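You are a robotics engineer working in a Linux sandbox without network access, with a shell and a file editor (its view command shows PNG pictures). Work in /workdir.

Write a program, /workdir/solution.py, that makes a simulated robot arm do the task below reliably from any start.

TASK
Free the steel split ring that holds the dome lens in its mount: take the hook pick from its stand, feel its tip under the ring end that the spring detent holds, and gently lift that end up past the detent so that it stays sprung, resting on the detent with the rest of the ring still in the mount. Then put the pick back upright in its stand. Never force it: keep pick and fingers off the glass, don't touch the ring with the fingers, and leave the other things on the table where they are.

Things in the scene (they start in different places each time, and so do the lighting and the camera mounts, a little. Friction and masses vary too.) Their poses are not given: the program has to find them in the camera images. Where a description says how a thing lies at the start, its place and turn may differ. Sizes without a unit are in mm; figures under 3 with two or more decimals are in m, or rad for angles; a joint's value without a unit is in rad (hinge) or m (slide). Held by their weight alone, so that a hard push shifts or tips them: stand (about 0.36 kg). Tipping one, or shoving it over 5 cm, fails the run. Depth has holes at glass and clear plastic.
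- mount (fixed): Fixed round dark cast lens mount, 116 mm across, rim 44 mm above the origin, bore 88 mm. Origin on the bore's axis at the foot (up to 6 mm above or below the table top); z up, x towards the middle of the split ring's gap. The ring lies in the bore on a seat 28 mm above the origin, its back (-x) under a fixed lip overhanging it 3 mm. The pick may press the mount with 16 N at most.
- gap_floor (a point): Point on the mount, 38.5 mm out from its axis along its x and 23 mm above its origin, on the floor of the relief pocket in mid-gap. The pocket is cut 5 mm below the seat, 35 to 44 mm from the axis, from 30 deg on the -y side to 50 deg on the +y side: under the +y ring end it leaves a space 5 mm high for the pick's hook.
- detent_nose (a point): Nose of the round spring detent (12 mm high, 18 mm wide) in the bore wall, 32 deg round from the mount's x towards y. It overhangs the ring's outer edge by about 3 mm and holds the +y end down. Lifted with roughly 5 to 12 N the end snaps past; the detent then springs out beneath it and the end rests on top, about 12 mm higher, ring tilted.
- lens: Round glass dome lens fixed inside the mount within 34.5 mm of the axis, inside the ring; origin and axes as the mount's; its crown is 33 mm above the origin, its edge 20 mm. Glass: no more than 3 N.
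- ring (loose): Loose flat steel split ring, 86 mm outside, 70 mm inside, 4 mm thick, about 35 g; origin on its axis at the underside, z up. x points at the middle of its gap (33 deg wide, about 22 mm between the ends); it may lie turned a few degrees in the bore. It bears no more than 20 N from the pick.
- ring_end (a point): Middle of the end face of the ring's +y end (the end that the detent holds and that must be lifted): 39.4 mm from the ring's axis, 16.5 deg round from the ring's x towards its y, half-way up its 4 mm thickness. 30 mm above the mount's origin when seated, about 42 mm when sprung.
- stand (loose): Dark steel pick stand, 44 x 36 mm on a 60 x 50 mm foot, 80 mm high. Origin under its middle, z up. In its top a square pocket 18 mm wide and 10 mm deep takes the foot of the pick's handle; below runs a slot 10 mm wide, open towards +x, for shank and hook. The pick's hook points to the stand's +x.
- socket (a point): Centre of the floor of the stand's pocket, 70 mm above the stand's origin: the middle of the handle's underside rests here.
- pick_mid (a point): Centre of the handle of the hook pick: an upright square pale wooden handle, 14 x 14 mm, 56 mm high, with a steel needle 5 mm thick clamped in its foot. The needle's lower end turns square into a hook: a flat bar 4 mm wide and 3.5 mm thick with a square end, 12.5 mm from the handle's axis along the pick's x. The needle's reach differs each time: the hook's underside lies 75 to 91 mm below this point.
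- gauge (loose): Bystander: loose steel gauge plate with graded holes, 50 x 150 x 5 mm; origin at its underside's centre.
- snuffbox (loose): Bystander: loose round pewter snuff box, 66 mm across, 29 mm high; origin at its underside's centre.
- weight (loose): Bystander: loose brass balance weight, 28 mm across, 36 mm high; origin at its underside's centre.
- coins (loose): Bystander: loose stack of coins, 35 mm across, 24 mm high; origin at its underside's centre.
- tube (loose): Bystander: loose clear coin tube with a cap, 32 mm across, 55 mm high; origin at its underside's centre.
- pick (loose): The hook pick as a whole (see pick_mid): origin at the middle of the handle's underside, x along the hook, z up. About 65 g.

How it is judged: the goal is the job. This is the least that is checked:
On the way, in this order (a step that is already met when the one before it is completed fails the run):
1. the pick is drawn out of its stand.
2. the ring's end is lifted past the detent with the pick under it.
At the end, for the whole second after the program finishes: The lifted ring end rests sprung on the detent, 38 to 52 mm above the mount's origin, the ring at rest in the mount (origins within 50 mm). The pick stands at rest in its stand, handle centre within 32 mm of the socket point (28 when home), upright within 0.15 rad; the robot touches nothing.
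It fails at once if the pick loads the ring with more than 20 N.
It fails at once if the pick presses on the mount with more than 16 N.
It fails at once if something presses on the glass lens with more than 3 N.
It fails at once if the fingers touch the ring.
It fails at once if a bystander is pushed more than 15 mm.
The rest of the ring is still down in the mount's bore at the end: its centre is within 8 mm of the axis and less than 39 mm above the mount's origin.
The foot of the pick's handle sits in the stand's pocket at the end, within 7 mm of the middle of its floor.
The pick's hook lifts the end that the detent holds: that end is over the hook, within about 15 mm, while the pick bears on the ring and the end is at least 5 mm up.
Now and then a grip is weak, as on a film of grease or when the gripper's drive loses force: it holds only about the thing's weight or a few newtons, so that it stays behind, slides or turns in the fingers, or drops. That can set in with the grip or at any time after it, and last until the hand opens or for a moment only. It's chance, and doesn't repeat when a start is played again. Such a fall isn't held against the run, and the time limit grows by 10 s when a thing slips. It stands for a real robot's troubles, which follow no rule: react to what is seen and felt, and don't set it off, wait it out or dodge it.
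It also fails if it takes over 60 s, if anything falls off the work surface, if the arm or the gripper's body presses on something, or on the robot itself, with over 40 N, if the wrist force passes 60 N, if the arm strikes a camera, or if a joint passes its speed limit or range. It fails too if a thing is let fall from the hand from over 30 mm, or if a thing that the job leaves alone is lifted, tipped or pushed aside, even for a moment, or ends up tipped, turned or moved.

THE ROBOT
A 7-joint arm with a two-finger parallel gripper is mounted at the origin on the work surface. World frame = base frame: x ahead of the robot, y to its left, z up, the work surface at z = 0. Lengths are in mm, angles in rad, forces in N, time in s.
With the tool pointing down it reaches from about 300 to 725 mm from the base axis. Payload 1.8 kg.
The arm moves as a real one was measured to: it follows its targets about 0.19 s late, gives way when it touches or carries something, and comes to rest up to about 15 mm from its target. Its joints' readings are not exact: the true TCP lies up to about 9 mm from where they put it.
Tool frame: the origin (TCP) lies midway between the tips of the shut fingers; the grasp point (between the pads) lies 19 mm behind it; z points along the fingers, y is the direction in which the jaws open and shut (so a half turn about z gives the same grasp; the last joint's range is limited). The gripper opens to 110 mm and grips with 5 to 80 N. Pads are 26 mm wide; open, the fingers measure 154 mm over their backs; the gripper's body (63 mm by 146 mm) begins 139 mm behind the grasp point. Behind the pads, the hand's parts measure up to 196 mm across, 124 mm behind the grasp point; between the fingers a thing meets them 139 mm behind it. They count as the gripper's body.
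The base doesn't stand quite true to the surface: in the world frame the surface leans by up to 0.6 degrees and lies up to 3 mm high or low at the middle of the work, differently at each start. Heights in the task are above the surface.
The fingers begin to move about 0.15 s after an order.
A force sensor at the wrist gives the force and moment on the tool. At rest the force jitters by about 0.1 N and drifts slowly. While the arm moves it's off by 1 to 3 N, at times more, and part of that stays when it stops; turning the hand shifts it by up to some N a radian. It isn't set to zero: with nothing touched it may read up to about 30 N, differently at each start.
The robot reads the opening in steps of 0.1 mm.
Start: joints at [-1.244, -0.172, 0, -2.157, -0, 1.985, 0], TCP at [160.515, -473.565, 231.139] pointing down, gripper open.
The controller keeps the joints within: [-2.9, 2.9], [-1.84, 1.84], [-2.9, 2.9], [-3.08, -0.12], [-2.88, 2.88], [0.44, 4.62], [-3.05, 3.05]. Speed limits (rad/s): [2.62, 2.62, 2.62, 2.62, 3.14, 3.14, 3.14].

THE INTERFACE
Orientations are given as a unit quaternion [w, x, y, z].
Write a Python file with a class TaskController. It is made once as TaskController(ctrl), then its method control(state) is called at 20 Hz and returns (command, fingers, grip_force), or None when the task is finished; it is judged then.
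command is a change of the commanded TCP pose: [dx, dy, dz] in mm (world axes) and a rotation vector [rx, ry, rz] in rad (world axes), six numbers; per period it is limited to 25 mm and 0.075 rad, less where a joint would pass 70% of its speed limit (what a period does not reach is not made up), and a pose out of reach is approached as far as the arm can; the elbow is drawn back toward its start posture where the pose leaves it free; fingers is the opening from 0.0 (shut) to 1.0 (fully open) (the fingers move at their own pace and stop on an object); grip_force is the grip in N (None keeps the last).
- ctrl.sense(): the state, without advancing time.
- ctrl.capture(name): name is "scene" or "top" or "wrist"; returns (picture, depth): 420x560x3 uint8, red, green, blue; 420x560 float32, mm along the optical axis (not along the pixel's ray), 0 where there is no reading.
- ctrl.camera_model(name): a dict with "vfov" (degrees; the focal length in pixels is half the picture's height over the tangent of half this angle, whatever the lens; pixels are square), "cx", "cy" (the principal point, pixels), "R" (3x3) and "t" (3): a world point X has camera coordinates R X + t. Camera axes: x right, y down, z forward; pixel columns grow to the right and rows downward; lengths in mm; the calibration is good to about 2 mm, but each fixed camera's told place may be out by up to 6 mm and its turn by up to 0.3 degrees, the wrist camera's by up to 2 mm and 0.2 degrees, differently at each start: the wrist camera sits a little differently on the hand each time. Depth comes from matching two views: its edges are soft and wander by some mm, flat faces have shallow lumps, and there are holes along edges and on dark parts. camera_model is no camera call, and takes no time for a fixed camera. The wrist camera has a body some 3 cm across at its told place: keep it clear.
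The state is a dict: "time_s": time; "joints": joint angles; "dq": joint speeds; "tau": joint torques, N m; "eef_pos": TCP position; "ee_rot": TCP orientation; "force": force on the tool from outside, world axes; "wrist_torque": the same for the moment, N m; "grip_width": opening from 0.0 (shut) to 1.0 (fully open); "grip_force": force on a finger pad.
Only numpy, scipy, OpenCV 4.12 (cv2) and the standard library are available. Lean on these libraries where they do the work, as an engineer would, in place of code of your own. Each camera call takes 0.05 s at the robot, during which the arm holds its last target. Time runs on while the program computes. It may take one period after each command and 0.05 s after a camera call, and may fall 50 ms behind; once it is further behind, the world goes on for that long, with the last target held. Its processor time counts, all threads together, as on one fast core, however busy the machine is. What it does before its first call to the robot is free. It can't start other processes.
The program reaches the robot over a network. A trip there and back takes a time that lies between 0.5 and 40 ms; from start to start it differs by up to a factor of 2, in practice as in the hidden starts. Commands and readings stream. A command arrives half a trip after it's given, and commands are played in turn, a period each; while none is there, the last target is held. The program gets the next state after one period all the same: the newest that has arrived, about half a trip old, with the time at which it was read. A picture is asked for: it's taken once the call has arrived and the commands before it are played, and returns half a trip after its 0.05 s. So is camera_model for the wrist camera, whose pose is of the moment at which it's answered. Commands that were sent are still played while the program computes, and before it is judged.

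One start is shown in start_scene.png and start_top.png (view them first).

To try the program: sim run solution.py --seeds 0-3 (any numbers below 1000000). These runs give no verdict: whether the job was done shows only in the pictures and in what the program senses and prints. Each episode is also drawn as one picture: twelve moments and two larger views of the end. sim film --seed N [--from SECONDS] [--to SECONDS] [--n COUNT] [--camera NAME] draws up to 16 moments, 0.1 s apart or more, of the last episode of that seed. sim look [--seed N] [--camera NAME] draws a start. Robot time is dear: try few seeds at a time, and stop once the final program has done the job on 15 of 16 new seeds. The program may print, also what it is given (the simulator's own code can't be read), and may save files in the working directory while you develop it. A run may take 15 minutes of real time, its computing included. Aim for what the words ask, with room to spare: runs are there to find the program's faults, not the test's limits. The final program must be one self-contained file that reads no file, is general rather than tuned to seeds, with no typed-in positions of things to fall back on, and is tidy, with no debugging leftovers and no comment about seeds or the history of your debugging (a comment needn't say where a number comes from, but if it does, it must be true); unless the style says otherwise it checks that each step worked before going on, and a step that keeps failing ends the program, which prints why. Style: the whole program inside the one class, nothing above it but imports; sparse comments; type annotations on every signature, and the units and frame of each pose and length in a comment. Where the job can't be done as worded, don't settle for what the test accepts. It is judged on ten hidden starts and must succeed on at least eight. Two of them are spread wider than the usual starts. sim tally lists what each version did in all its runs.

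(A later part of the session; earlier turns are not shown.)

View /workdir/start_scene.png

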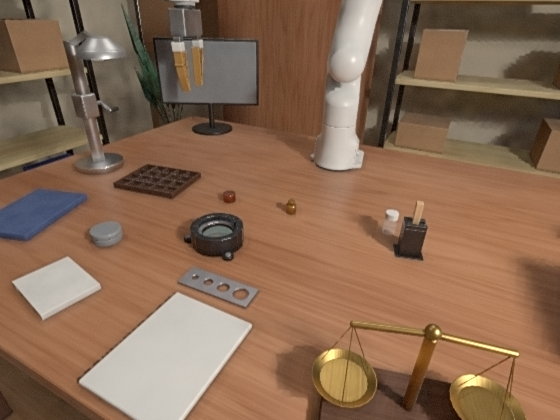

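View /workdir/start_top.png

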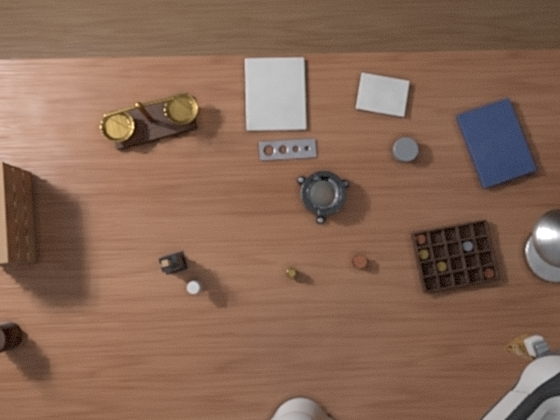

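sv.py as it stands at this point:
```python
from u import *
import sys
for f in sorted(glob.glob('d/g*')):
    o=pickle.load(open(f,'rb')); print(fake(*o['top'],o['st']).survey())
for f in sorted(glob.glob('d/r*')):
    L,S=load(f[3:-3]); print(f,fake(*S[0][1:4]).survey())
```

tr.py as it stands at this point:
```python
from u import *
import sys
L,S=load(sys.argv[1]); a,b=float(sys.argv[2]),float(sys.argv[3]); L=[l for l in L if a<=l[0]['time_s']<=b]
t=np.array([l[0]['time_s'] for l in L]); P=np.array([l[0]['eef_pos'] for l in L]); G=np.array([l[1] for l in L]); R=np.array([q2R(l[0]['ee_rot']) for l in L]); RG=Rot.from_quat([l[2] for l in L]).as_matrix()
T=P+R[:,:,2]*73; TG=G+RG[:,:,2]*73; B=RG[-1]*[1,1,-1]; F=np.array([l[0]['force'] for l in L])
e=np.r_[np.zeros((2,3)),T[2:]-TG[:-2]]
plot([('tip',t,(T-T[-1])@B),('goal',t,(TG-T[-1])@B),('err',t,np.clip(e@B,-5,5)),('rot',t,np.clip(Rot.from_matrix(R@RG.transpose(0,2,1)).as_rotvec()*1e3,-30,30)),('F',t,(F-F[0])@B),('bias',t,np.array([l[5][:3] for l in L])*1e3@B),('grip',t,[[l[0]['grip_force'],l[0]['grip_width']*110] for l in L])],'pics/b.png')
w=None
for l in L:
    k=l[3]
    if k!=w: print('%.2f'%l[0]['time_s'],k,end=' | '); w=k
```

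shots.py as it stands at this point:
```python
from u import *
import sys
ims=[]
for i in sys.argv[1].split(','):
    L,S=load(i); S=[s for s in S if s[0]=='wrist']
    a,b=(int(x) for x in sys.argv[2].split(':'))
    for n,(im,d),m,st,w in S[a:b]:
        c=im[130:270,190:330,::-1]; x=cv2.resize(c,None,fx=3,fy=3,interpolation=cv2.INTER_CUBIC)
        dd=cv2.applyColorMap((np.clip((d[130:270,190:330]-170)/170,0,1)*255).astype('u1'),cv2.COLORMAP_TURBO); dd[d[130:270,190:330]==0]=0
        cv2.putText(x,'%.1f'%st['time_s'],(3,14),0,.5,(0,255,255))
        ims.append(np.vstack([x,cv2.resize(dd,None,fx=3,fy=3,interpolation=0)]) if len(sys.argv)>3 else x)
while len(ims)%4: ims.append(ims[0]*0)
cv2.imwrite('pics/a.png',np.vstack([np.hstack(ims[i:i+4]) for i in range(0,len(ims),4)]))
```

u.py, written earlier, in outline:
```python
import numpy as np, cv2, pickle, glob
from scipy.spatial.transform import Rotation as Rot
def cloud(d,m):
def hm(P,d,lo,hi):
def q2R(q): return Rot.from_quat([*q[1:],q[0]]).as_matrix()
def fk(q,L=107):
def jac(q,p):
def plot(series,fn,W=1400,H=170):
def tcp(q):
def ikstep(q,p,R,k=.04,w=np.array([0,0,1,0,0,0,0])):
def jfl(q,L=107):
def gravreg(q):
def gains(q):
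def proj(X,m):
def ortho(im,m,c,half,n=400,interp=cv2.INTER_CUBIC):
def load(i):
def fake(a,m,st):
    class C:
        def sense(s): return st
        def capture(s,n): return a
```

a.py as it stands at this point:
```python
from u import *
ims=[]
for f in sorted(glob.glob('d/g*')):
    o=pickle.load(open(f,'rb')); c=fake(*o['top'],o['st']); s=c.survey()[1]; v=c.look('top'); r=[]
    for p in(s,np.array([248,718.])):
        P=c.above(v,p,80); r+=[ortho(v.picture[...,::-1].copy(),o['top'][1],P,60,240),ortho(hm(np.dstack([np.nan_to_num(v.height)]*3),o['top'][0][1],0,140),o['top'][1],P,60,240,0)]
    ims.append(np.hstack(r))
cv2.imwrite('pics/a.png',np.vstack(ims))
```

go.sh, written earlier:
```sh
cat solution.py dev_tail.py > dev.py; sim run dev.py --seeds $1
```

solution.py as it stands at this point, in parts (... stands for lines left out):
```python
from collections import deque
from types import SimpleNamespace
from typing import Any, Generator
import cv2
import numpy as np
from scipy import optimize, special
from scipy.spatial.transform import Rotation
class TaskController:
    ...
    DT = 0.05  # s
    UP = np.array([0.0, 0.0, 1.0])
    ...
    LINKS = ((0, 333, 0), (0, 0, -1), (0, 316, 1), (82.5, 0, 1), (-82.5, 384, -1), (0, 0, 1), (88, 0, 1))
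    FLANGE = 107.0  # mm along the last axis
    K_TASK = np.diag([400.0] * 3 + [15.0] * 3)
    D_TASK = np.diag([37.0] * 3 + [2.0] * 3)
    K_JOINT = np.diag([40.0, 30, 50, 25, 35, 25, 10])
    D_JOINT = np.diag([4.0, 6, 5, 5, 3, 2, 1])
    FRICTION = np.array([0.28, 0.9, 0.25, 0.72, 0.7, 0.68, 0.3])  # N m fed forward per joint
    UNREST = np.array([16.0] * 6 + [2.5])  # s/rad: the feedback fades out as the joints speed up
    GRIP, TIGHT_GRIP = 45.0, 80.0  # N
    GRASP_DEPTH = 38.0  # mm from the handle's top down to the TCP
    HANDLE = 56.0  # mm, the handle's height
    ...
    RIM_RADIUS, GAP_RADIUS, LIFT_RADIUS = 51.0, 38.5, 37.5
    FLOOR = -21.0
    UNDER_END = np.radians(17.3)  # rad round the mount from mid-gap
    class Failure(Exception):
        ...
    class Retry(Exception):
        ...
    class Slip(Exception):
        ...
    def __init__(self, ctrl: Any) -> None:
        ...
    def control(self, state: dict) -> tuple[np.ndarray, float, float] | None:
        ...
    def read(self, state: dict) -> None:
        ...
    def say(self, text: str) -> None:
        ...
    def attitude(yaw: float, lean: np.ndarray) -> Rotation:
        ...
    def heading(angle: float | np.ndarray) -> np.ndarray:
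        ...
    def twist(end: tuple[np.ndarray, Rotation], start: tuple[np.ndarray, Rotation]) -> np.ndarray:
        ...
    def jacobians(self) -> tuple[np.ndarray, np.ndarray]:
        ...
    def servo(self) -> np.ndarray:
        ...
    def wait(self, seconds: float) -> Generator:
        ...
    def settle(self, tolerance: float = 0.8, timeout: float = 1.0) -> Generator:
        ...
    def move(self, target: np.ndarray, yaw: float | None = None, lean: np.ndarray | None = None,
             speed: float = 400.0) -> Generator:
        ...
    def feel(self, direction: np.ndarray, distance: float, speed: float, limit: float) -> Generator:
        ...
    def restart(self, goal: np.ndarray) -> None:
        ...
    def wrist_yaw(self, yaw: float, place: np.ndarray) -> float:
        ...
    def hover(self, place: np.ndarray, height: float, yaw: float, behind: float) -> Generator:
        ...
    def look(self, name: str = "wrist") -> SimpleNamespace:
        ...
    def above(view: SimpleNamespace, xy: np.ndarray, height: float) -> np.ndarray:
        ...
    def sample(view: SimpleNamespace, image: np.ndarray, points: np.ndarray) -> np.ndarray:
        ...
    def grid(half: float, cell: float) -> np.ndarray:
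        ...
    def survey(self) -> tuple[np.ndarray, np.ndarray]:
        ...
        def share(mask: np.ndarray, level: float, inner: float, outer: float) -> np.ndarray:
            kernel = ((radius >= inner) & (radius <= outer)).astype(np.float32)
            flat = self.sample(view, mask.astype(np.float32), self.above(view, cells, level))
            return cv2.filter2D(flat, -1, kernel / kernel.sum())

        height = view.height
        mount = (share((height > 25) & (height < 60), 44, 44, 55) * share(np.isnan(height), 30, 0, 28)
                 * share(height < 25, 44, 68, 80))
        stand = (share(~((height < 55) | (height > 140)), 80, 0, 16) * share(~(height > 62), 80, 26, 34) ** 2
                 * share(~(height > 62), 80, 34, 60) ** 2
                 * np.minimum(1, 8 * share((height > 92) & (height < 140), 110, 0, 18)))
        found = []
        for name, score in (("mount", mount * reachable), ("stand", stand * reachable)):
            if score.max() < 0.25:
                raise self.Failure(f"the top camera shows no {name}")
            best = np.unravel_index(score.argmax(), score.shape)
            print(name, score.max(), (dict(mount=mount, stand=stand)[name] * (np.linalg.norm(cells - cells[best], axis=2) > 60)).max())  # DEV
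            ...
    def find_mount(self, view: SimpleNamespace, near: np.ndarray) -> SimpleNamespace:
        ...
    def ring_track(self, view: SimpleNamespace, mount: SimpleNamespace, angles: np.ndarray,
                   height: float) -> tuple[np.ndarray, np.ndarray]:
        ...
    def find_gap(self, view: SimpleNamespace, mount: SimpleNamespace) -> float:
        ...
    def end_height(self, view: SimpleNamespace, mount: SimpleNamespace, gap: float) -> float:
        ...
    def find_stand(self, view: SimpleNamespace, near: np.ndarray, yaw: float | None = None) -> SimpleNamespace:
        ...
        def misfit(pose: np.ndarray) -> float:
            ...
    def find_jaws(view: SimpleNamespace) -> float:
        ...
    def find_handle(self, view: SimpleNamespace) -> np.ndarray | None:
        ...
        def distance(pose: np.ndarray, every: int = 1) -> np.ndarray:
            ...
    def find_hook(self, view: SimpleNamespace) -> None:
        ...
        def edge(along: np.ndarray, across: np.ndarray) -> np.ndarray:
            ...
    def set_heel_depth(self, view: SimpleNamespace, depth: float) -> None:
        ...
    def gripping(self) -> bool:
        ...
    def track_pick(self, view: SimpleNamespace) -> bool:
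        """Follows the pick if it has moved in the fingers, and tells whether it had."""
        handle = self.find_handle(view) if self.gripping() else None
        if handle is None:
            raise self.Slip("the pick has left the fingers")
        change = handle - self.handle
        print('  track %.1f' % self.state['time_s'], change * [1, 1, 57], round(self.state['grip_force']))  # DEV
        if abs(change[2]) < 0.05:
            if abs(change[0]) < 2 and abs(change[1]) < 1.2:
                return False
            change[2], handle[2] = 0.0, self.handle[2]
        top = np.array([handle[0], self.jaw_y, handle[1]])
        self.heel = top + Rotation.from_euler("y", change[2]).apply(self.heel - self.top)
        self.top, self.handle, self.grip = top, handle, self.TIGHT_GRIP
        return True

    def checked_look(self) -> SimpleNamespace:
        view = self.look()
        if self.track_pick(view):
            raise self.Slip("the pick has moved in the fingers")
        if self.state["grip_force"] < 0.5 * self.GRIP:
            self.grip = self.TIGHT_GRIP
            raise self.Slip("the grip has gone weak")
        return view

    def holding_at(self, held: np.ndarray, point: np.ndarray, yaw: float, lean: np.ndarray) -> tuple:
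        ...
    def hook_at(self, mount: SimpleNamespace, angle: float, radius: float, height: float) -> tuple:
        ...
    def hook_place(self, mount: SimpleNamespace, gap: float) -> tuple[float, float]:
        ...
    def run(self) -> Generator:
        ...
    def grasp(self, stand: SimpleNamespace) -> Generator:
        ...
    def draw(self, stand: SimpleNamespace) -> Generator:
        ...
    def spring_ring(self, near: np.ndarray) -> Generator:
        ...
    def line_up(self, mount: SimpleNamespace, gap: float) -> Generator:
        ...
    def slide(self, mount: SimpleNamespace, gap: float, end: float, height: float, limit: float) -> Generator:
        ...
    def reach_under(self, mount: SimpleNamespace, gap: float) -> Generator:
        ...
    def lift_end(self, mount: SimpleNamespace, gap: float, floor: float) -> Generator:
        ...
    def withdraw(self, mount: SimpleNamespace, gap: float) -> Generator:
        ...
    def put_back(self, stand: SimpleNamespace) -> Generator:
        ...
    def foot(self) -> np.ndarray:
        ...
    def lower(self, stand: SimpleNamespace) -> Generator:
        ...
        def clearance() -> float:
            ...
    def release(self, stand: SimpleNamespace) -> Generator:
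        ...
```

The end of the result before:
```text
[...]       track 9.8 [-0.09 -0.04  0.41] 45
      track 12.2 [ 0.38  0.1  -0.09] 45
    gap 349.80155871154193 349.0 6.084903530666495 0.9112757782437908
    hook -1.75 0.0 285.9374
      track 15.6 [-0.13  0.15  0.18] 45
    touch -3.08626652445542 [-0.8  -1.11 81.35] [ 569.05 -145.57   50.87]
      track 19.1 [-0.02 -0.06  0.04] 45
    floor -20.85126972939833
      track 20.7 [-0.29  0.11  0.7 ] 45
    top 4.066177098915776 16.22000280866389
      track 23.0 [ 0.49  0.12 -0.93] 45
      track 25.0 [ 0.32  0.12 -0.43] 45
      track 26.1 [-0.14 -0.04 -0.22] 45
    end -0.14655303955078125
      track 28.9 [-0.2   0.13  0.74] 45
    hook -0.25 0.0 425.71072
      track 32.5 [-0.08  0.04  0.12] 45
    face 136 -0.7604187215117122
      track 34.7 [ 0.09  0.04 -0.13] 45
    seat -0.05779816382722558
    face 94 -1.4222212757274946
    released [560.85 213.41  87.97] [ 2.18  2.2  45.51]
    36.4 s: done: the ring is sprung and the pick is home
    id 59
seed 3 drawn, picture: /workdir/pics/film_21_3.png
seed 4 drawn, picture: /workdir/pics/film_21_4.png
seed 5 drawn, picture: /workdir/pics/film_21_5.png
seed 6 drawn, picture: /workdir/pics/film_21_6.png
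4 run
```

```bash
cd /workdir; python3 - <<'E'
s=open('/workdir/solution.py').read()
a=s.index("            print(name, score.max()"); b=s.index('\n',a)
s=s[:a]+"            rest = dict(mount=mount, stand=stand)[name] * (np.linalg.norm(cells - cells[best], axis=2) > 60); print(name, score.max(), rest.max(), cells.reshape(-1, 2)[rest.argmax()], (rest * reachable).max(), cells.reshape(-1, 2)[(rest * reachable).argmax()])  # DEV"+s[b:]
open('/workdir/solution.py','w').write(s)
E
python3 sv.py | grep stand; python3 tr.py 130 5 24;  python3 shots.py 130 6:14
```

View /workdir/pics/a.png

View /workdir/pics/b.png

```text
stand 0.98770344 0.38965312 [800 452] 0.007929527 [  92 -472]
stand 0.98391646 0.6960799 [800 380] 0.15465948 [244 708]
stand 0.9999999 0.3796746 [800 448] 0.008929223 [ 232 -588]
stand 0.92261225 0.8075937 [800 456] 0.21734914 [248 704]
stand 0.9967513 0.6914859 [800 444] 0.106242284 [252 704]
stand 0.98391646 0.6960799 [800 380] 0.15465948 [244 708]
stand 0.9999999 0.8173319 [800 460] 0.073821925 [ 188 -508]
stand 0.9999999 0.3796746 [800 448] 0.008929223 [ 232 -588]
stand 0.92261225 0.8075937 [800 456] 0.21734914 [248 704]
stand 0.98770344 0.38965312 [800 452] 0.007929527 [  92 -472]
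stand 0.99654055 0.9106326 [800 456] 0.029254233 [ 188 -508]
5.01 run:493/grasp:525/move:178 | 5.76 run:493/grasp:526/settle:160 | 6.11 run:493/grasp:528/wait:149 | 6.61 run:495/draw:541/move:178 | 7.33 run:495/draw:542/wait:149 | 7.47 run:495/draw:541/move:178 | 8.69 run:495/draw:542/wait:149 | 8.84 run:503/spring_ring:549/hover:212/move:178 | 10.06 run:503/spring_ring:549/hover:213/settle:160 | 10.46 run:503/spring_ring:554/line_up:574/move:178 | 11.72 run:503/spring_ring:554/line_up:575/move:178 | 12.18 run:503/spring_ring:554/line_up:576/settle:160 | 12.68 run:503/spring_ring:554/line_up:577/feel:189 | 13.47 run:503/spring_ring:554/line_up:578/wait:149 | 13.62 run:503/spring_ring:554/line_up:589/move:178 | 14.14 run:503/spring_ring:554/line_up:590/move:178 | 14.59 run:503/spring_ring:554/line_up:591/settle:160 | 15.24 run:503/spring_ring:556/reach_under:610/feel:189 | 17.34 run:503/spring_ring:556/reach_under:611/wait:149 | 17.49 run:503/spring_ring:556/reach_under:618/slide:600 | 19.11 run:503/spring_ring:557/lift_end:633 | 20.18 run:503/spring_ring:557/lift_end:636/wait:149 | 20.48 run:503/spring_ring:557/lift_end:637/feel:189 | 21.12 run:503/spring_ring:561/withdraw:651/move:178 | 21.64 run:503/spring_ring:561/withdraw:652/slide:600 | 23.04 run:503/spring_ring:561/withdraw:655/feel:189 |
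```

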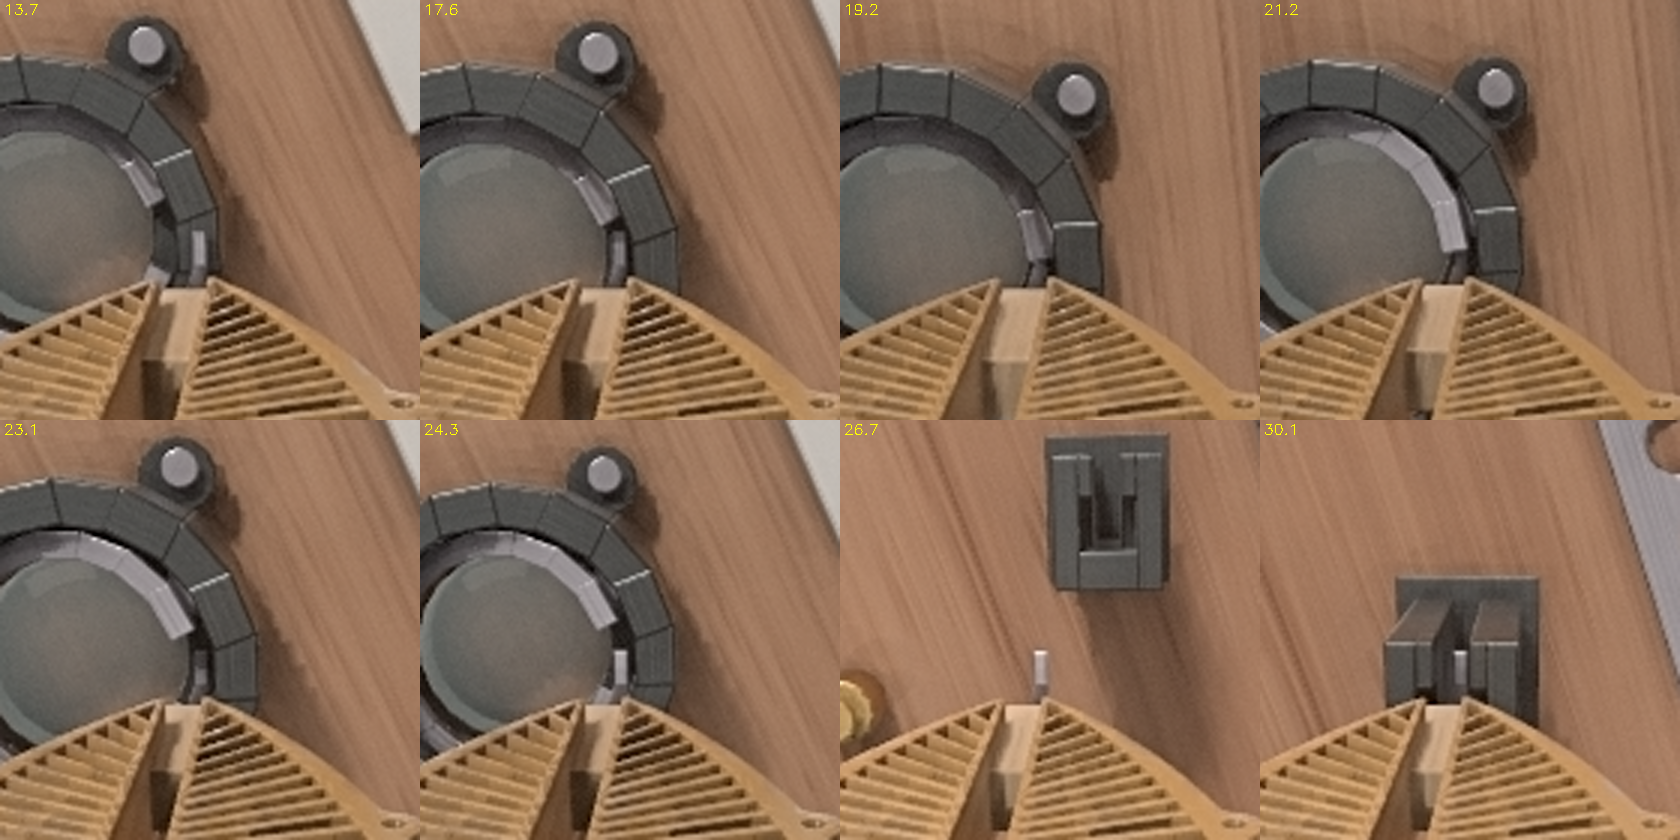

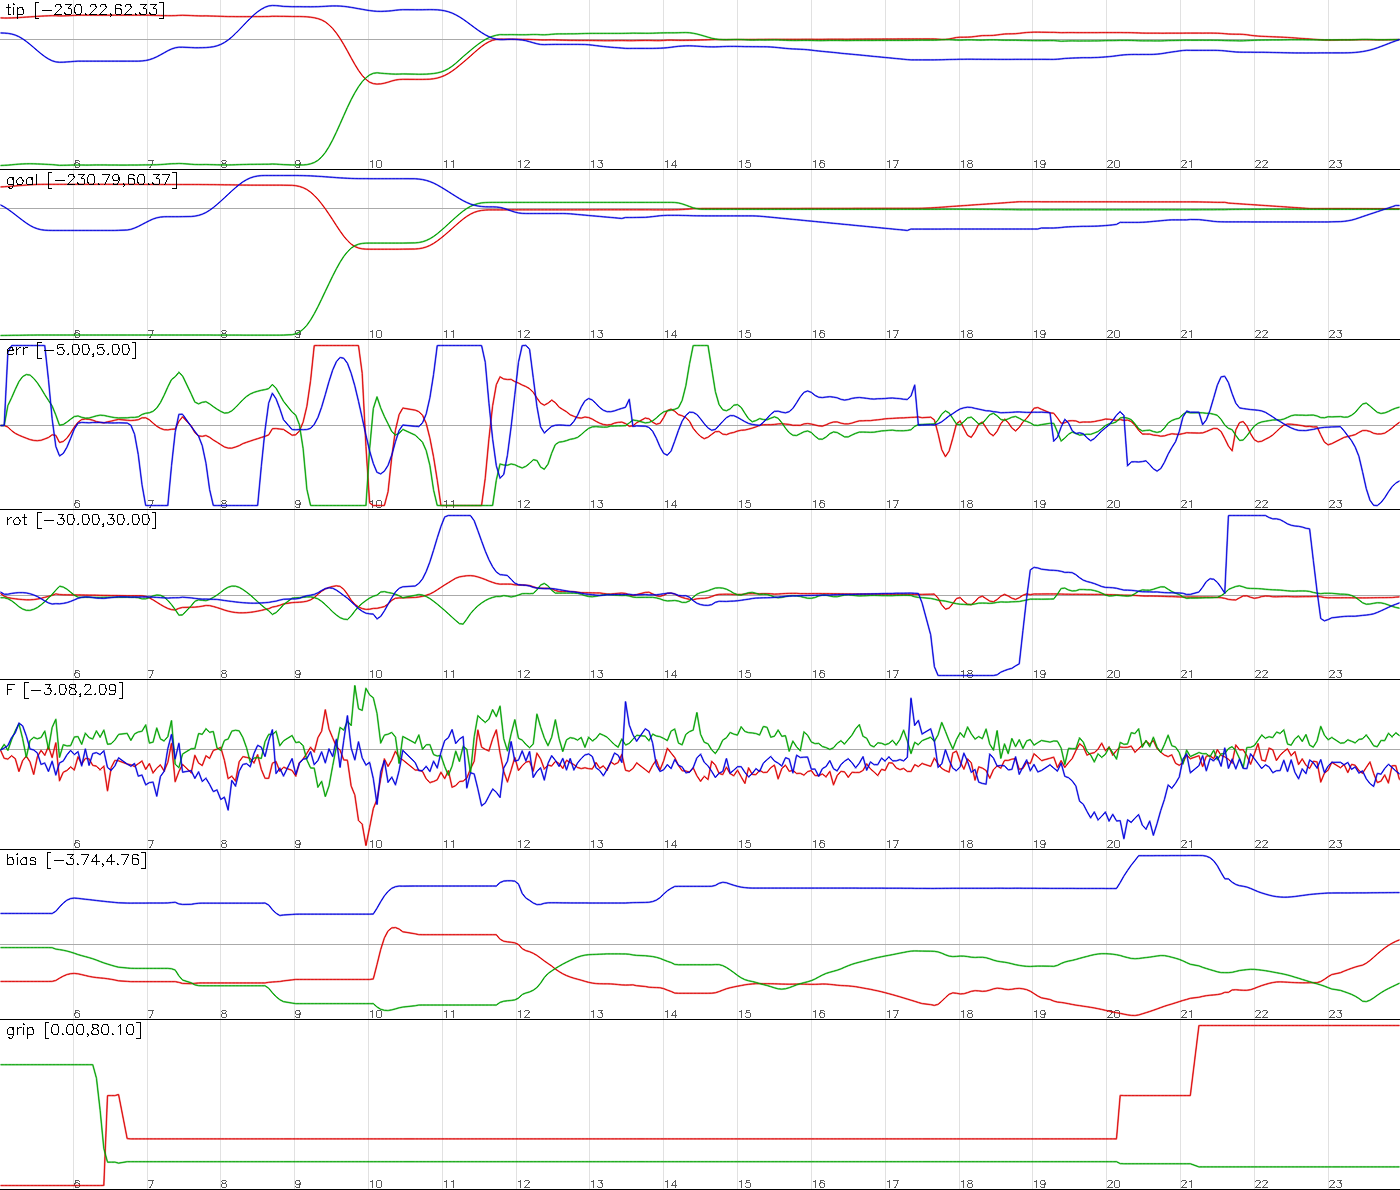

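```bash
cd /workdir; python3 - <<'E'
import re
s=open('/workdir/solution.py').read()
s=s.replace('< 0.5 * self.GRIP','< 0.8 * self.GRIP')
s='\n'.join(l for l in s.split('\n') if not ('# DEV' in l and ("'face'" in l or 'rest = dict' in l or "'  track" in l)))
s=s.replace("        top = np.array([handle[0], self.jaw_y, handle[1]])\n        self.heel = top +","        print('  moved %.1f' % self.state['time_s'], change * [1, 1, 57], round(self.state['grip_force']))  # DEV\n        top = np.array([handle[0], self.jaw_y, handle[1]])\n        self.heel = top +")
open('/workdir/solution.py','w').write(s)
E
sh go.sh 7-14 | grep -v drawn
```

```text
seed 7: ran (51.03 s, 0.32 s of it while the program computed)
  peaks (forces smoothed over 0.04 s; joint_speed as a share of its limit): {'wrist_N': 2.67, 'joint_speed': 0.43}
  printed:
    grasp -1.2667791448026016 [  2.21 -38.63  -0.01] [608.7  -76.65  85.88] 106.7836689020067 [-0.56  1.78 45.78]
      moved 11.0 [-0.63  5.26  0.  ] 45
    11.0 s: the pick has moved in the fingers: taking it back to the stand
    hook 2.0 0.0 1034.3668
    seat 0.1789978893936528
    released [608.24 -76.3   85.29] [-0.63  0.92 45.56]
    grasp -1.1691082746714194 [ -0.07 -38.82   0.01] [608.86 -76.25  86.14] 107.47434883436752 [-0.86  0.76 45.74]
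    gap 342.52959584009494 341.0 5.376772459111232 0.8625540598905701
    hook 0.25 0.0 1355.8071
    touch -2.3589726392959887 [-0.09 -1.68 79.98] [438.2  103.32  52.54]
    floor -20.82678519688467
    top 3.54582289980819 16.447489539039367
    end -0.3743171691894531
    hook 0.5 0.0 897.7627
    seat 0.114143950137235
    released [608.14 -76.28  85.58] [-0.02  0.74 45.5 ]
    49.7 s: done: the ring is sprung and the pick is home
    id 31
seed 8: ran (36.51 s, 0.33 s of it while the program computed)
  peaks (forces smoothed over 0.04 s; joint_speed as a share of its limit): {'wrist_N': 2.87, 'joint_speed': 0.36}
  printed:
    grasp -1.6756006215573684 [  1.04 -39.05  -0.02] [589.62 151.73  83.81] 83.24553341674164 [-1.29  1.56 45.65]
    gap 17.374752594674746 15.0 9.852073009168866 0.713372339656697
    hook 3.0 0.25 1708.5592
    touch -0.6383554706399834 [ 0.54 -1.87 78.56] [543.82 -67.36  46.27]
    floor -21.00830904408612
    top 3.4328811403790858 16.389932840141494
    end -0.44425201416015625
    hook 0.5 0.0 701.73145
    seat 0.20979501474309536
    released [589.27 151.43  83.15] [ 0.87  1.37 45.85]
    35.2 s: done: the ring is sprung and the pick is home
    id 2
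seed 9: ran (44.14 s, 0.37 s of it while the program computed)
  peaks (forces smoothed over 0.04 s; joint_speed as a share of its limit): {'wrist_N': 3.43, 'joint_speed': 0.29}
  printed:
    grasp -0.17436992227298376 [  1.42 -38.64   0.  ] [623.49 -49.59  83.5 ] 113.9590982803791 [-1.82  2.68 45.61]
    7.8 s: the grip has gone weak: setting it down again
    seat -1.0087969654898483
    released [622.15 -49.16  82.94] [ 1.67  1.47 45.83]
    grasp -0.07051768362983424 [ -0.71 -38.97   0.01] [623.22 -49.26  83.79] 113.79622769499868 [ 0.5   1.75 45.74]
    gap 12.685964421593093 13.5 4.314198316941225 0.9549672077741986
    hook -1.5 -0.25 441.4903
    touch 0.29634937859939126 [ 0.26 -0.04 67.59] [546.94 228.74  48.05]
    floor -20.895047829614338
    top 3.825990748989983 16.210985296173533
    end -0.48281097412109375
    hook 0.0 0.0 753.242
    seat 0.26298024633451966
    released [622.53 -48.86  82.86] [ 0.43  1.39 45.78]
    42.8 s: done: the ring is sprung and the pick is home
    id 58
seed 10: ran (44.09 s, 0.24 s of it while the program computed)
  peaks (forces smoothed over 0.04 s; joint_speed as a share of its limit): {'wrist_N': 3.09, 'joint_speed': 0.4}
  printed:
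    grasp -2.1447575049309187 [  1.3  -38.56   0.01] [481.77 174.95  85.02] 108.54042330891166 [-0.82  1.42 45.79]
    8.1 s: the grip has gone weak: setting it down again
    seat -0.09446636843768985
    released [481.22 174.63  84.4 ] [ 1.06  0.38 45.73]
    grasp -2.3222349075391406 [  0.16 -38.66  -0.01] [481.94 174.45  85.21] 109.2884765354546 [ 0.76  1.27 45.62]
    gap 341.22229410206455 339.5 5.213547335955575 0.9317788460954505
    hook 0.0 -0.75 1050.1438
    touch -0.9823970163931769 [ 0.39 -2.75 67.83] [557.65 -72.34  51.55]
    floor -20.82793406260462
    top 3.6379018078623475 16.254369819959308
    end -0.5095977783203125
    hook -0.25 -0.25 1141.4862
    seat 0.003909811485472758
    released [482.16 174.4   84.36] [ 0.98  0.97 45.67]
    42.7 s: done: the ring is sprung and the pick is home
    id 37
seed 11: ran (37.23 s, 0.26 s of it while the program computed)
  peaks (forces smoothed over 0.04 s; joint_speed as a share of its limit): {'wrist_N': 2.86, 'joint_speed': 0.41}
  printed:
    grasp -0.12604058529042916 [ -1.26 -38.65   0.02] [556.62 316.26  80.7 ] 68.55275861219509 [-0.59  1.92 45.67]
    gap 334.9688067516079 334.0 5.531232974808173 0.8551947212535549
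    hook 0.25 0.0 1865.0721
    touch 3.1135777802073505 [ 0.75 -0.21 73.73] [ 520.27 -127.62   46.67]
    floor -20.88952625277608
    top 3.2618506188949166 16.242248381816957
    end -0.7722091674804688
    hook 0.25 0.0 698.3646
    seat -0.1271782854608947
    released [556.18 316.33  80.09] [ 0.52  2.11 45.73]
    35.9 s: done: the ring is sprung and the pick is home
    id 87
seed 12: ran (41.45 s, 0.23 s of it while the program computed)
  peaks (forces smoothed over 0.04 s; joint_speed as a share of its limit): {'wrist_N': 3.16, 'joint_speed': 0.28}
  printed:
    grasp -1.350427169386288 [  0.76 -38.6   -0.01] [466.33   0.5   85.31] 68.07696835752397 [ 0.41  1.41 45.76]
      moved 8.0 [-0.68 25.43  0.  ] 3
    8.0 s: the pick has moved in the fingers: setting it down again
      moved 8.7 [ 0.18 -3.47  0.  ] 3
    seat 0.48409890595347527
    released [466.69   0.64  84.6 ] [-0.28  1.34 45.84]
    grasp -1.3567902410399029 [  0.55 -38.53  -0.02] [466.9    0.9   85.49] 67.56209169350743 [-0.    1.27 45.93]
    gap 338.8790561528579 341.0 6.931068296037527 0.7138807856621433
    hook 0.75 -0.75 1864.0054
    touch -0.5414684020982 [ 0.51 -1.68 66.18] [504.48 146.53  45.56]
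    floor -20.780844907853133
    top 3.3523614752471755 16.09863248393828
    end -0.480926513671875
    hook 0.0 0.0 1740.7043
    seat 0.0167294791286956
    released [466.9    0.86  84.59] [ 1.24  1.46 45.81]
    40.1 s: done: the ring is sprung and the pick is home
    id 45
seed 13: ran (36.27 s, 0.19 s of it while the program computed)
  peaks (forces smoothed over 0.04 s; joint_speed as a share of its limit): {'wrist_N': 3.5, 'joint_speed': 0.42}
  printed:
    grasp 0.14887005393282315 [  1.15 -38.64  -0.02] [448.91  86.4   84.01] 102.18560320621734 [ 0.32  1.97 45.96]
    gap 27.83338145803061 28.5 6.538587104493205 0.9151698060296661
    hook 2.5 -0.25 1332.7101
    touch 1.8687437771327096 [ 2.4   0.07 69.64] [ 623.49 -182.63   49.36]
    floor -21.104244893720367
    top 3.200771608260941 15.959853300533712
    end -0.8971061706542969
    hook -0.25 -0.25 1037.8945
    seat 0.7187693385954628
    released [448.97  86.73  83.12] [ 0.06  1.54 46.12]
    35.0 s: done: the ring is sprung and the pick is home
    id 27
seed 14: ran (40.97 s, 0.18 s of it while the program computed)
  peaks (forces smoothed over 0.04 s; joint_speed as a share of its limit): {'wrist_N': 3.5, 'joint_speed': 0.27}
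  printed:
    grasp -0.554628929502746 [  1.25 -38.22  -0.  ] [490.84 -40.8   84.  ] 101.0624541802993 [-0.28  3.42 45.71]
      moved 7.3 [-0.3  25.67  0.  ] 5
    7.3 s: the pick has moved in the fingers: setting it down again
      moved 8.0 [ 0.35 -2.92  0.  ] 5
    seat 0.30759137227434863
    released [490.48 -40.98  83.4 ] [-0.21  3.48 45.73]
    grasp -0.7879304504204576 [  0.47 -38.69   0.  ] [491.21 -40.84  84.19] 101.7039680008462 [-0.04  3.68 45.85]
    gap 21.364728907089564 22.0 4.4073746369791955 0.9396924102681984
    hook -0.5 -0.5 808.9862
    touch -2.0771180040241686 [ 0.97 -1.03 68.42] [537.48 183.23  50.38]
    floor -20.94346166305171
    top 3.398494445562252 16.026725954119293
    end -1.549896240234375
    hook 0.0 0.0 746.5772
    seat 0.19508326321258807
    released [490.54 -40.59  83.31] [ 0.12  0.96 45.83]
    39.7 s: done: the ring is sprung and the pick is home
    id 72
8 run
```

```bash
cd /workdir; cat > fl.py <<'E'
from u import *
import sys
ims=[]
for i in sys.argv[1:]:
    L,S=load(i); near=fake(*S[0][1:4]).survey()[0]
    ks=[k for k,s in enumerate(S) if 'reach_under' in s[4]][-2:]
    F=np.array([l[0]['force'] for l in L]); from scipy.ndimage import median_filter as mf; D=np.linalg.norm(F-mf(F,(31,1)),axis=1)
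    print(i,[('%.1f'%D[k],'%.1f'%L[k][0]['time_s'],L[k][3].split('/')[-2:]) for k in np.argsort(-D)[:2]])
    for k in ks:
        c=fake(*S[k][1:4]); v=c.look(); m=c.find_mount(v,near); yaw=np.arctan2(v.tool[1,0],v.tool[0,0])
        g=c.grid(20,.2); xy=m.rim[:2]+(38+g[...,1:2])*c.heading(yaw-np.pi/2)-g[...,0:1]*c.heading(yaw)
        im=c.sample(v,v.picture,c.above(v,xy,m.level-17.5))[...,::-1].copy(); im=np.clip(im*1.5,0,255).astype('u1')
        for r,col in((34.5,(0,0,255)),(44,(0,255,255))): cv2.circle(im,(100-190,100),int(r*5),col,1,cv2.LINE_AA)
        cv2.putText(im,i,(3,14),0,.5,(0,0,0)); ims.append(im)
while len(ims)%8: ims.append(ims[0]*0)
cv2.imwrite('pics/a.png',np.vstack([np.hstack(ims[i:i+8]) for i in range(0,len(ims),8)]))
E
python3 fl.py 53 130 26 59 31 2 58 37 87 45 27 72; python3 tr.py 26 28 36
```

View /workdir/pics/a.png

View /workdir/pics/b.png

```text
53 [('5.3', '39.7', ['release:713', 'wait:149']), ('4.8', '24.6', ['reach_under:611', 'wait:149'])]
130 [('4.6', '31.9', ['release:713', 'wait:149']), ('3.2', '26.1', ['hover:212', 'move:178'])]
26 [('17.0', '1.4', ['hover:212', 'move:178']), ('6.6', '14.5', ['line_up:578', 'wait:149'])]
59 [('5.3', '34.6', ['release:713', 'wait:149']), ('3.8', '15.3', ['line_up:578', 'wait:149'])]
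31 [('4.5', '29.1', ['line_up:576', 'wait:149']), ('4.4', '18.5', ['release:711', 'wait:149'])]
2 [('3.0', '33.5', ['release:711', 'wait:149']), ('3.0', '10.3', ['hover:212', 'move:178'])]
58 [('3.3', '21.6', ['line_up:576', 'wait:149']), ('3.0', '17.8', ['hover:212', 'move:178'])]
37 [('3.7', '41.0', ['release:711', 'wait:149']), ('2.7', '0.6', ['hover:212', 'move:178'])]
87 [('6.1', '18.6', ['reach_under:609', 'wait:149']), ('3.4', '15.2', ['line_up:576', 'wait:149'])]
45 [('5.2', '23.3', ['reach_under:609', 'wait:149']), ('4.1', '38.5', ['release:711', 'wait:149'])]
27 [('6.1', '33.3', ['release:711', 'wait:149']), ('4.2', '17.7', ['reach_under:609', 'wait:149'])]
72 [('4.1', '18.7', ['line_up:576', 'wait:149']), ('3.9', '38.0', ['release:711', 'wait:149'])]
28.00 run:506/put_back:671/hover:213/settle:160 | 28.35 run:506/put_back:677/move:178 | 29.43 run:506/put_back:678/settle:160 | 30.12 run:506/put_back:679/lower:693/feel:189 | 31.98 run:506/put_back:679/lower:696/wait:149 | 32.08 run:506/put_back:679/lower:702/move:178 | 32.64 run:506/put_back:679/lower:703/settle:160 | 33.09 run:506/put_back:679/lower:704/feel:189 | 34.24 run:506/put_back:680/release:713/wait:149 | 34.72 run:506/put_back:680/release:715/move:178 | 35.72 run:506/put_back:680/release:716/wait:149 | 35.87  | 
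Traceback (most recent call last):
  File "/workdir/fl.py", line 16, in <module>
    cv2.imwrite('pics/a.png',np.vstack([np.hstack(ims[i:i+8]) for i in range(0,len(ims),8)]))
                             ~~~~~~~~~^^^^^^^^^^^^^^^^^^^^^^^^^^^^^^^^^^^^^^^^^^^^^^^^^^^^^^
ValueError: need at least one array to concatenate
```

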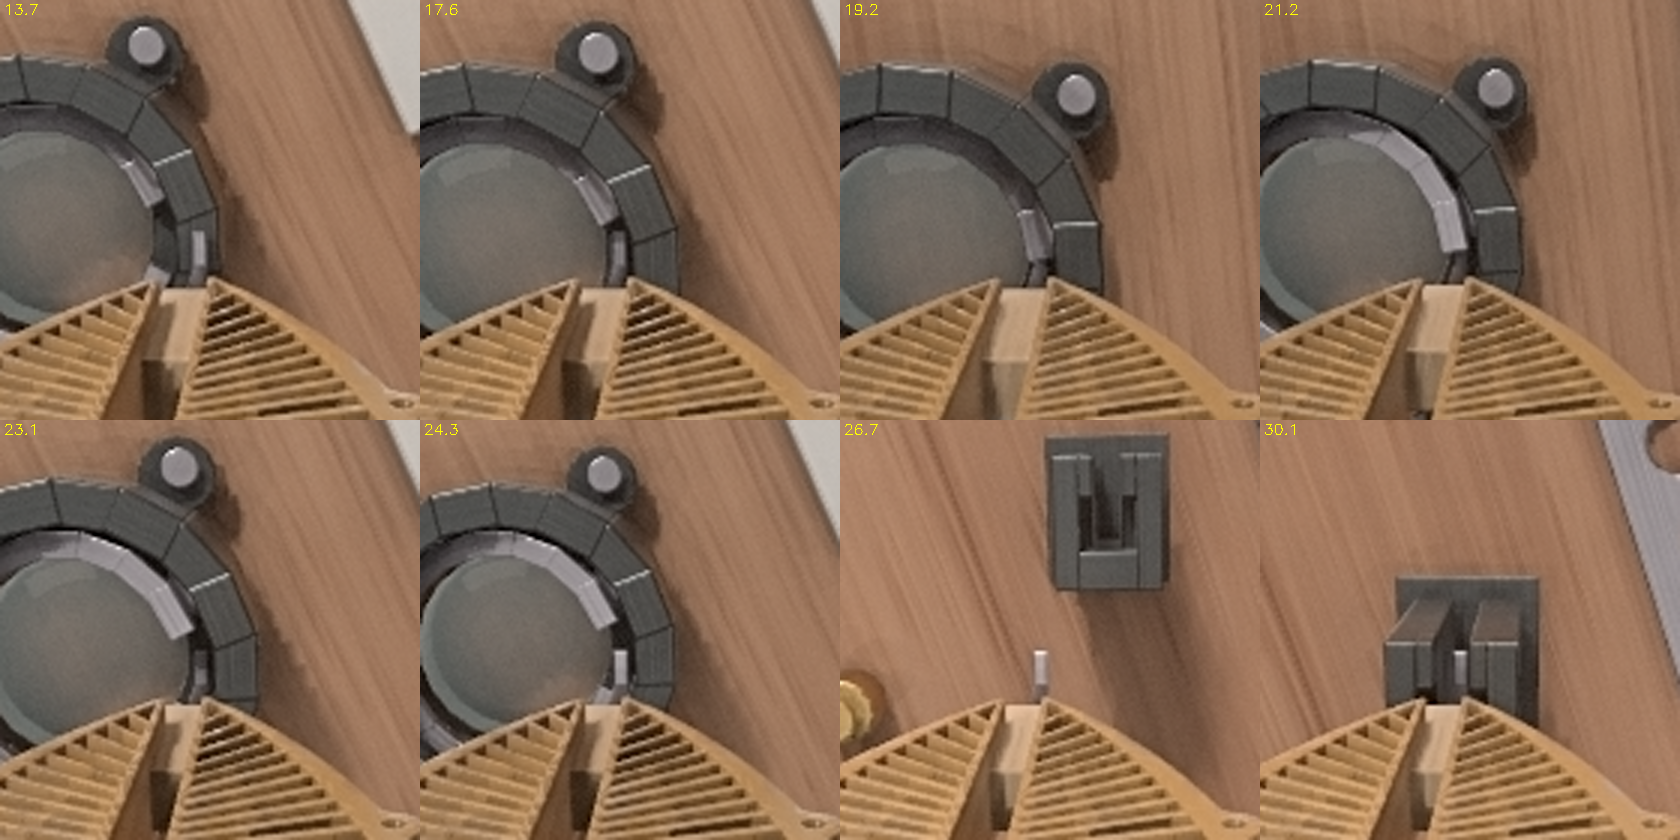

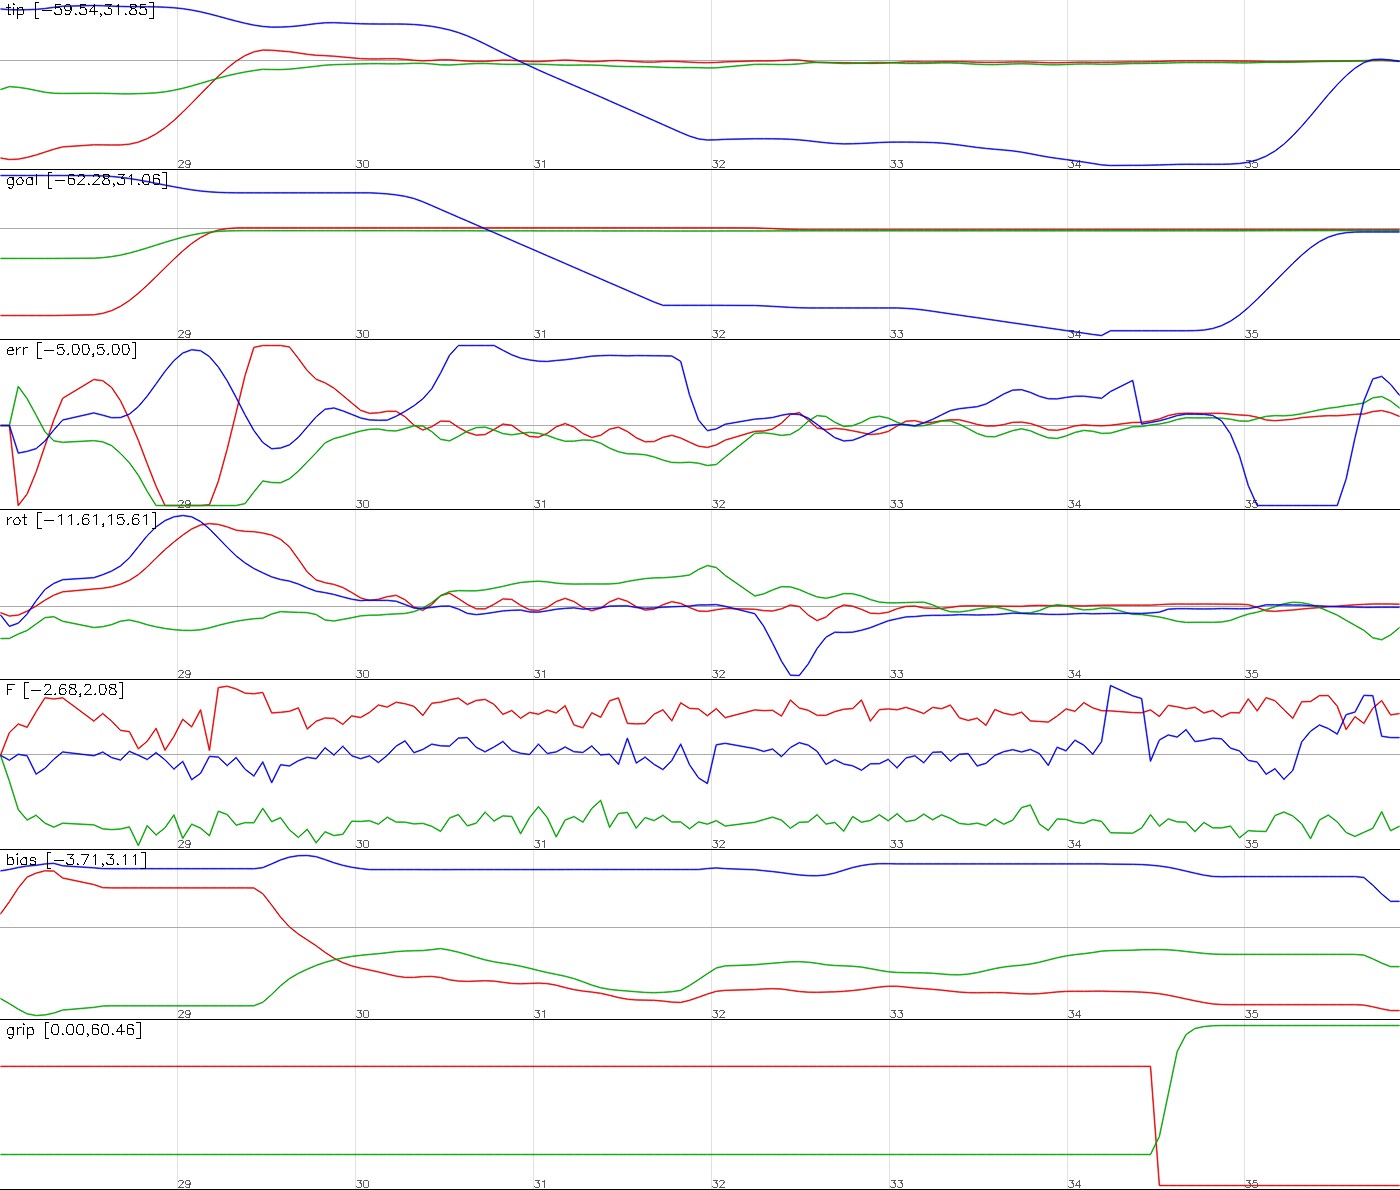

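```bash
cd /workdir; cat > a.py <<'E'
from u import *
L,S=load(26)
for l in L[18:36]: print('%.2f'%l[0]['time_s'],l[0]['eef_pos'],l[0]['force']-L[0][0]['force'],l[0]['wrist_torque']-L[0][0]['wrist_torque'])
for f in sorted(glob.glob('d/r*')):
    L,S=load(f[3:-3]); c=fake(*S[0][1:4]); v=c.look('top'); P=v.points; k=(v.height>130)&(P[...,0]>330)&(P[...,1]<-300); Q=P[k]
    r=np.hypot(Q[:,0],Q[:,1]); i=np.argsort(r)[10]; k2=(v.height>100)&(P[...,0]>330)&(P[...,1]>-300); Q2=P[k2]; Q2=Q2[np.linalg.norm(Q2[:,:2]-c.survey()[1],axis=1)>50]; i2=np.argsort(np.hypot(Q2[:,0],Q2[:,1]))[5]
    print(f,Q[i],r[i].round(),np.degrees(np.arctan2(Q[i,1],Q[i,0])).round(),np.percentile(Q[:,2],[2,98]),Q2[i2])
E
python3 a.py; sim film --seed 5 --from 0.8 --to 2.0 --n 8 --camera scene
```

```text
1.06 [ 306.683 -444.702  219.125] [-1.817  0.181 -0.111] [-0.062 -0.06   0.33 ]
1.11 [ 322.096 -438.78   217.49 ] [-1.502 -1.176  1.005] [-0.081 -0.039  0.381]
1.16 [ 337.179 -432.464  215.948] [-0.817 -0.704  1.124] [-0.098 -0.047  0.409]
1.21 [ 351.965 -425.604  214.491] [-1.257 -0.279  0.672] [-0.116 -0.048  0.439]
1.26 [ 366.301 -418.418  213.105] [-1.491 -0.592  0.271] [-0.103 -0.04   0.479]
1.31 [ 380.276 -411.005  211.778] [-1.446  0.03  -0.277] [-0.109 -0.029  0.525]
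1.36 [ 394.139 -403.154  210.467] [-0.386 -1.168 -0.692] [-0.136 -0.038  0.575]
1.41 [ 407.13  -394.624  209.007] [-15.688   0.621  -7.921] [ 1.645  3.56  -1.499]
1.46 [ 413.791 -384.097  203.72 ] [-2.754 -1.507 -2.048] [-0.017  0.399  0.629]
1.51 [ 425.388 -375.284  200.549] [-2.502 -2.126 -1.111] [-0.091  0.237  0.683]
1.56 [ 439.759 -366.473  199.306] [-0.542 -1.712 -1.648] [-0.183  0.012  0.718]
1.61 [ 455.335 -356.887  199.162] [-0.245 -0.969 -0.951] [-0.195 -0.08   0.757]
1.66 [ 470.817 -346.296  199.343] [-0.317 -0.889 -0.051] [-0.173 -0.097  0.788]
1.71 [ 486.004 -334.824  199.46 ] [-0.521 -2.275  0.199] [-0.137 -0.121  0.809]
1.76 [ 500.429 -322.858  199.25 ] [-1.053 -2.54   1.239] [-0.139 -0.14   0.851]
1.81 [ 513.997 -310.498  198.652] [-0.546 -2.434  0.445] [-0.139 -0.125  0.875]
1.86 [ 526.895 -297.638  197.679] [-0.125 -1.828  0.268] [-0.14  -0.11   0.905]
1.91 [ 539.018 -284.287  196.378] [ 0.313 -1.965  0.389] [-0.141 -0.127  0.931]
d/r130.pk [ 406.79  -480.19   363.886] 629.0 -50.0 [322.761 383.462] [439.607 670.377 121.105]
d/r17.pk [ 412.344 -466.504  367.369] 623.0 -49.0 [235.479 388.333] [433.263 675.113 154.625]
d/r2.pk [ 419.525 -474.086  367.116] 633.0 -48.0 [334.113 392.36 ] [440.379 665.942 150.611]
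d/r26.pk [ 422.491 -467.363  354.482] 630.0 -48.0 [235.086 380.222] [445.458 668.342 129.058]
d/r27.pk [ 418.513 -479.054  363.287] 636.0 -49.0 [324.028 385.136] [445.56  673.589 154.391]
d/r31.pk [ 416.145 -478.597  353.919] 634.0 -49.0 [238.603 369.846] [438.208 666.547 113.323]
d/r37.pk [ 416.488 -477.221  348.12 ] 633.0 -49.0 [251.109 387.694] [444.32  677.189 128.427]
d/r4.pk [ 421.018 -476.295  366.154] 636.0 -49.0 [332.836 386.714] [440.985 673.597 123.575]
d/r45.pk [ 405.1   -479.009  366.95 ] 627.0 -50.0 [312.927 386.429] [444.305 674.761 108.132]
d/r53.pk [ 421.042 -467.478  361.845] 629.0 -48.0 [313.585 374.253] [443.001 664.348 116.099]
d/r58.pk [ 422.882 -471.908  362.819] 634.0 -48.0 [220.903 389.116] [448.425 676.441 137.872]
d/r59.pk [ 421.856 -471.619  372.562] 633.0 -48.0 [318.66  394.583] [440.345 664.43  136.523]
d/r72.pk [ 419.382 -461.398  368.749] 624.0 -48.0 [324.4   390.827] [442.06  675.802 120.844]
d/r87.pk [ 411.173 -476.816  359.703] 630.0 -49.0 [203.572 376.76 ] [431.966 668.48   96.446]
picture: /workdir/pics/part_1_5.png
```

View /workdir/pics/part_1_5.png

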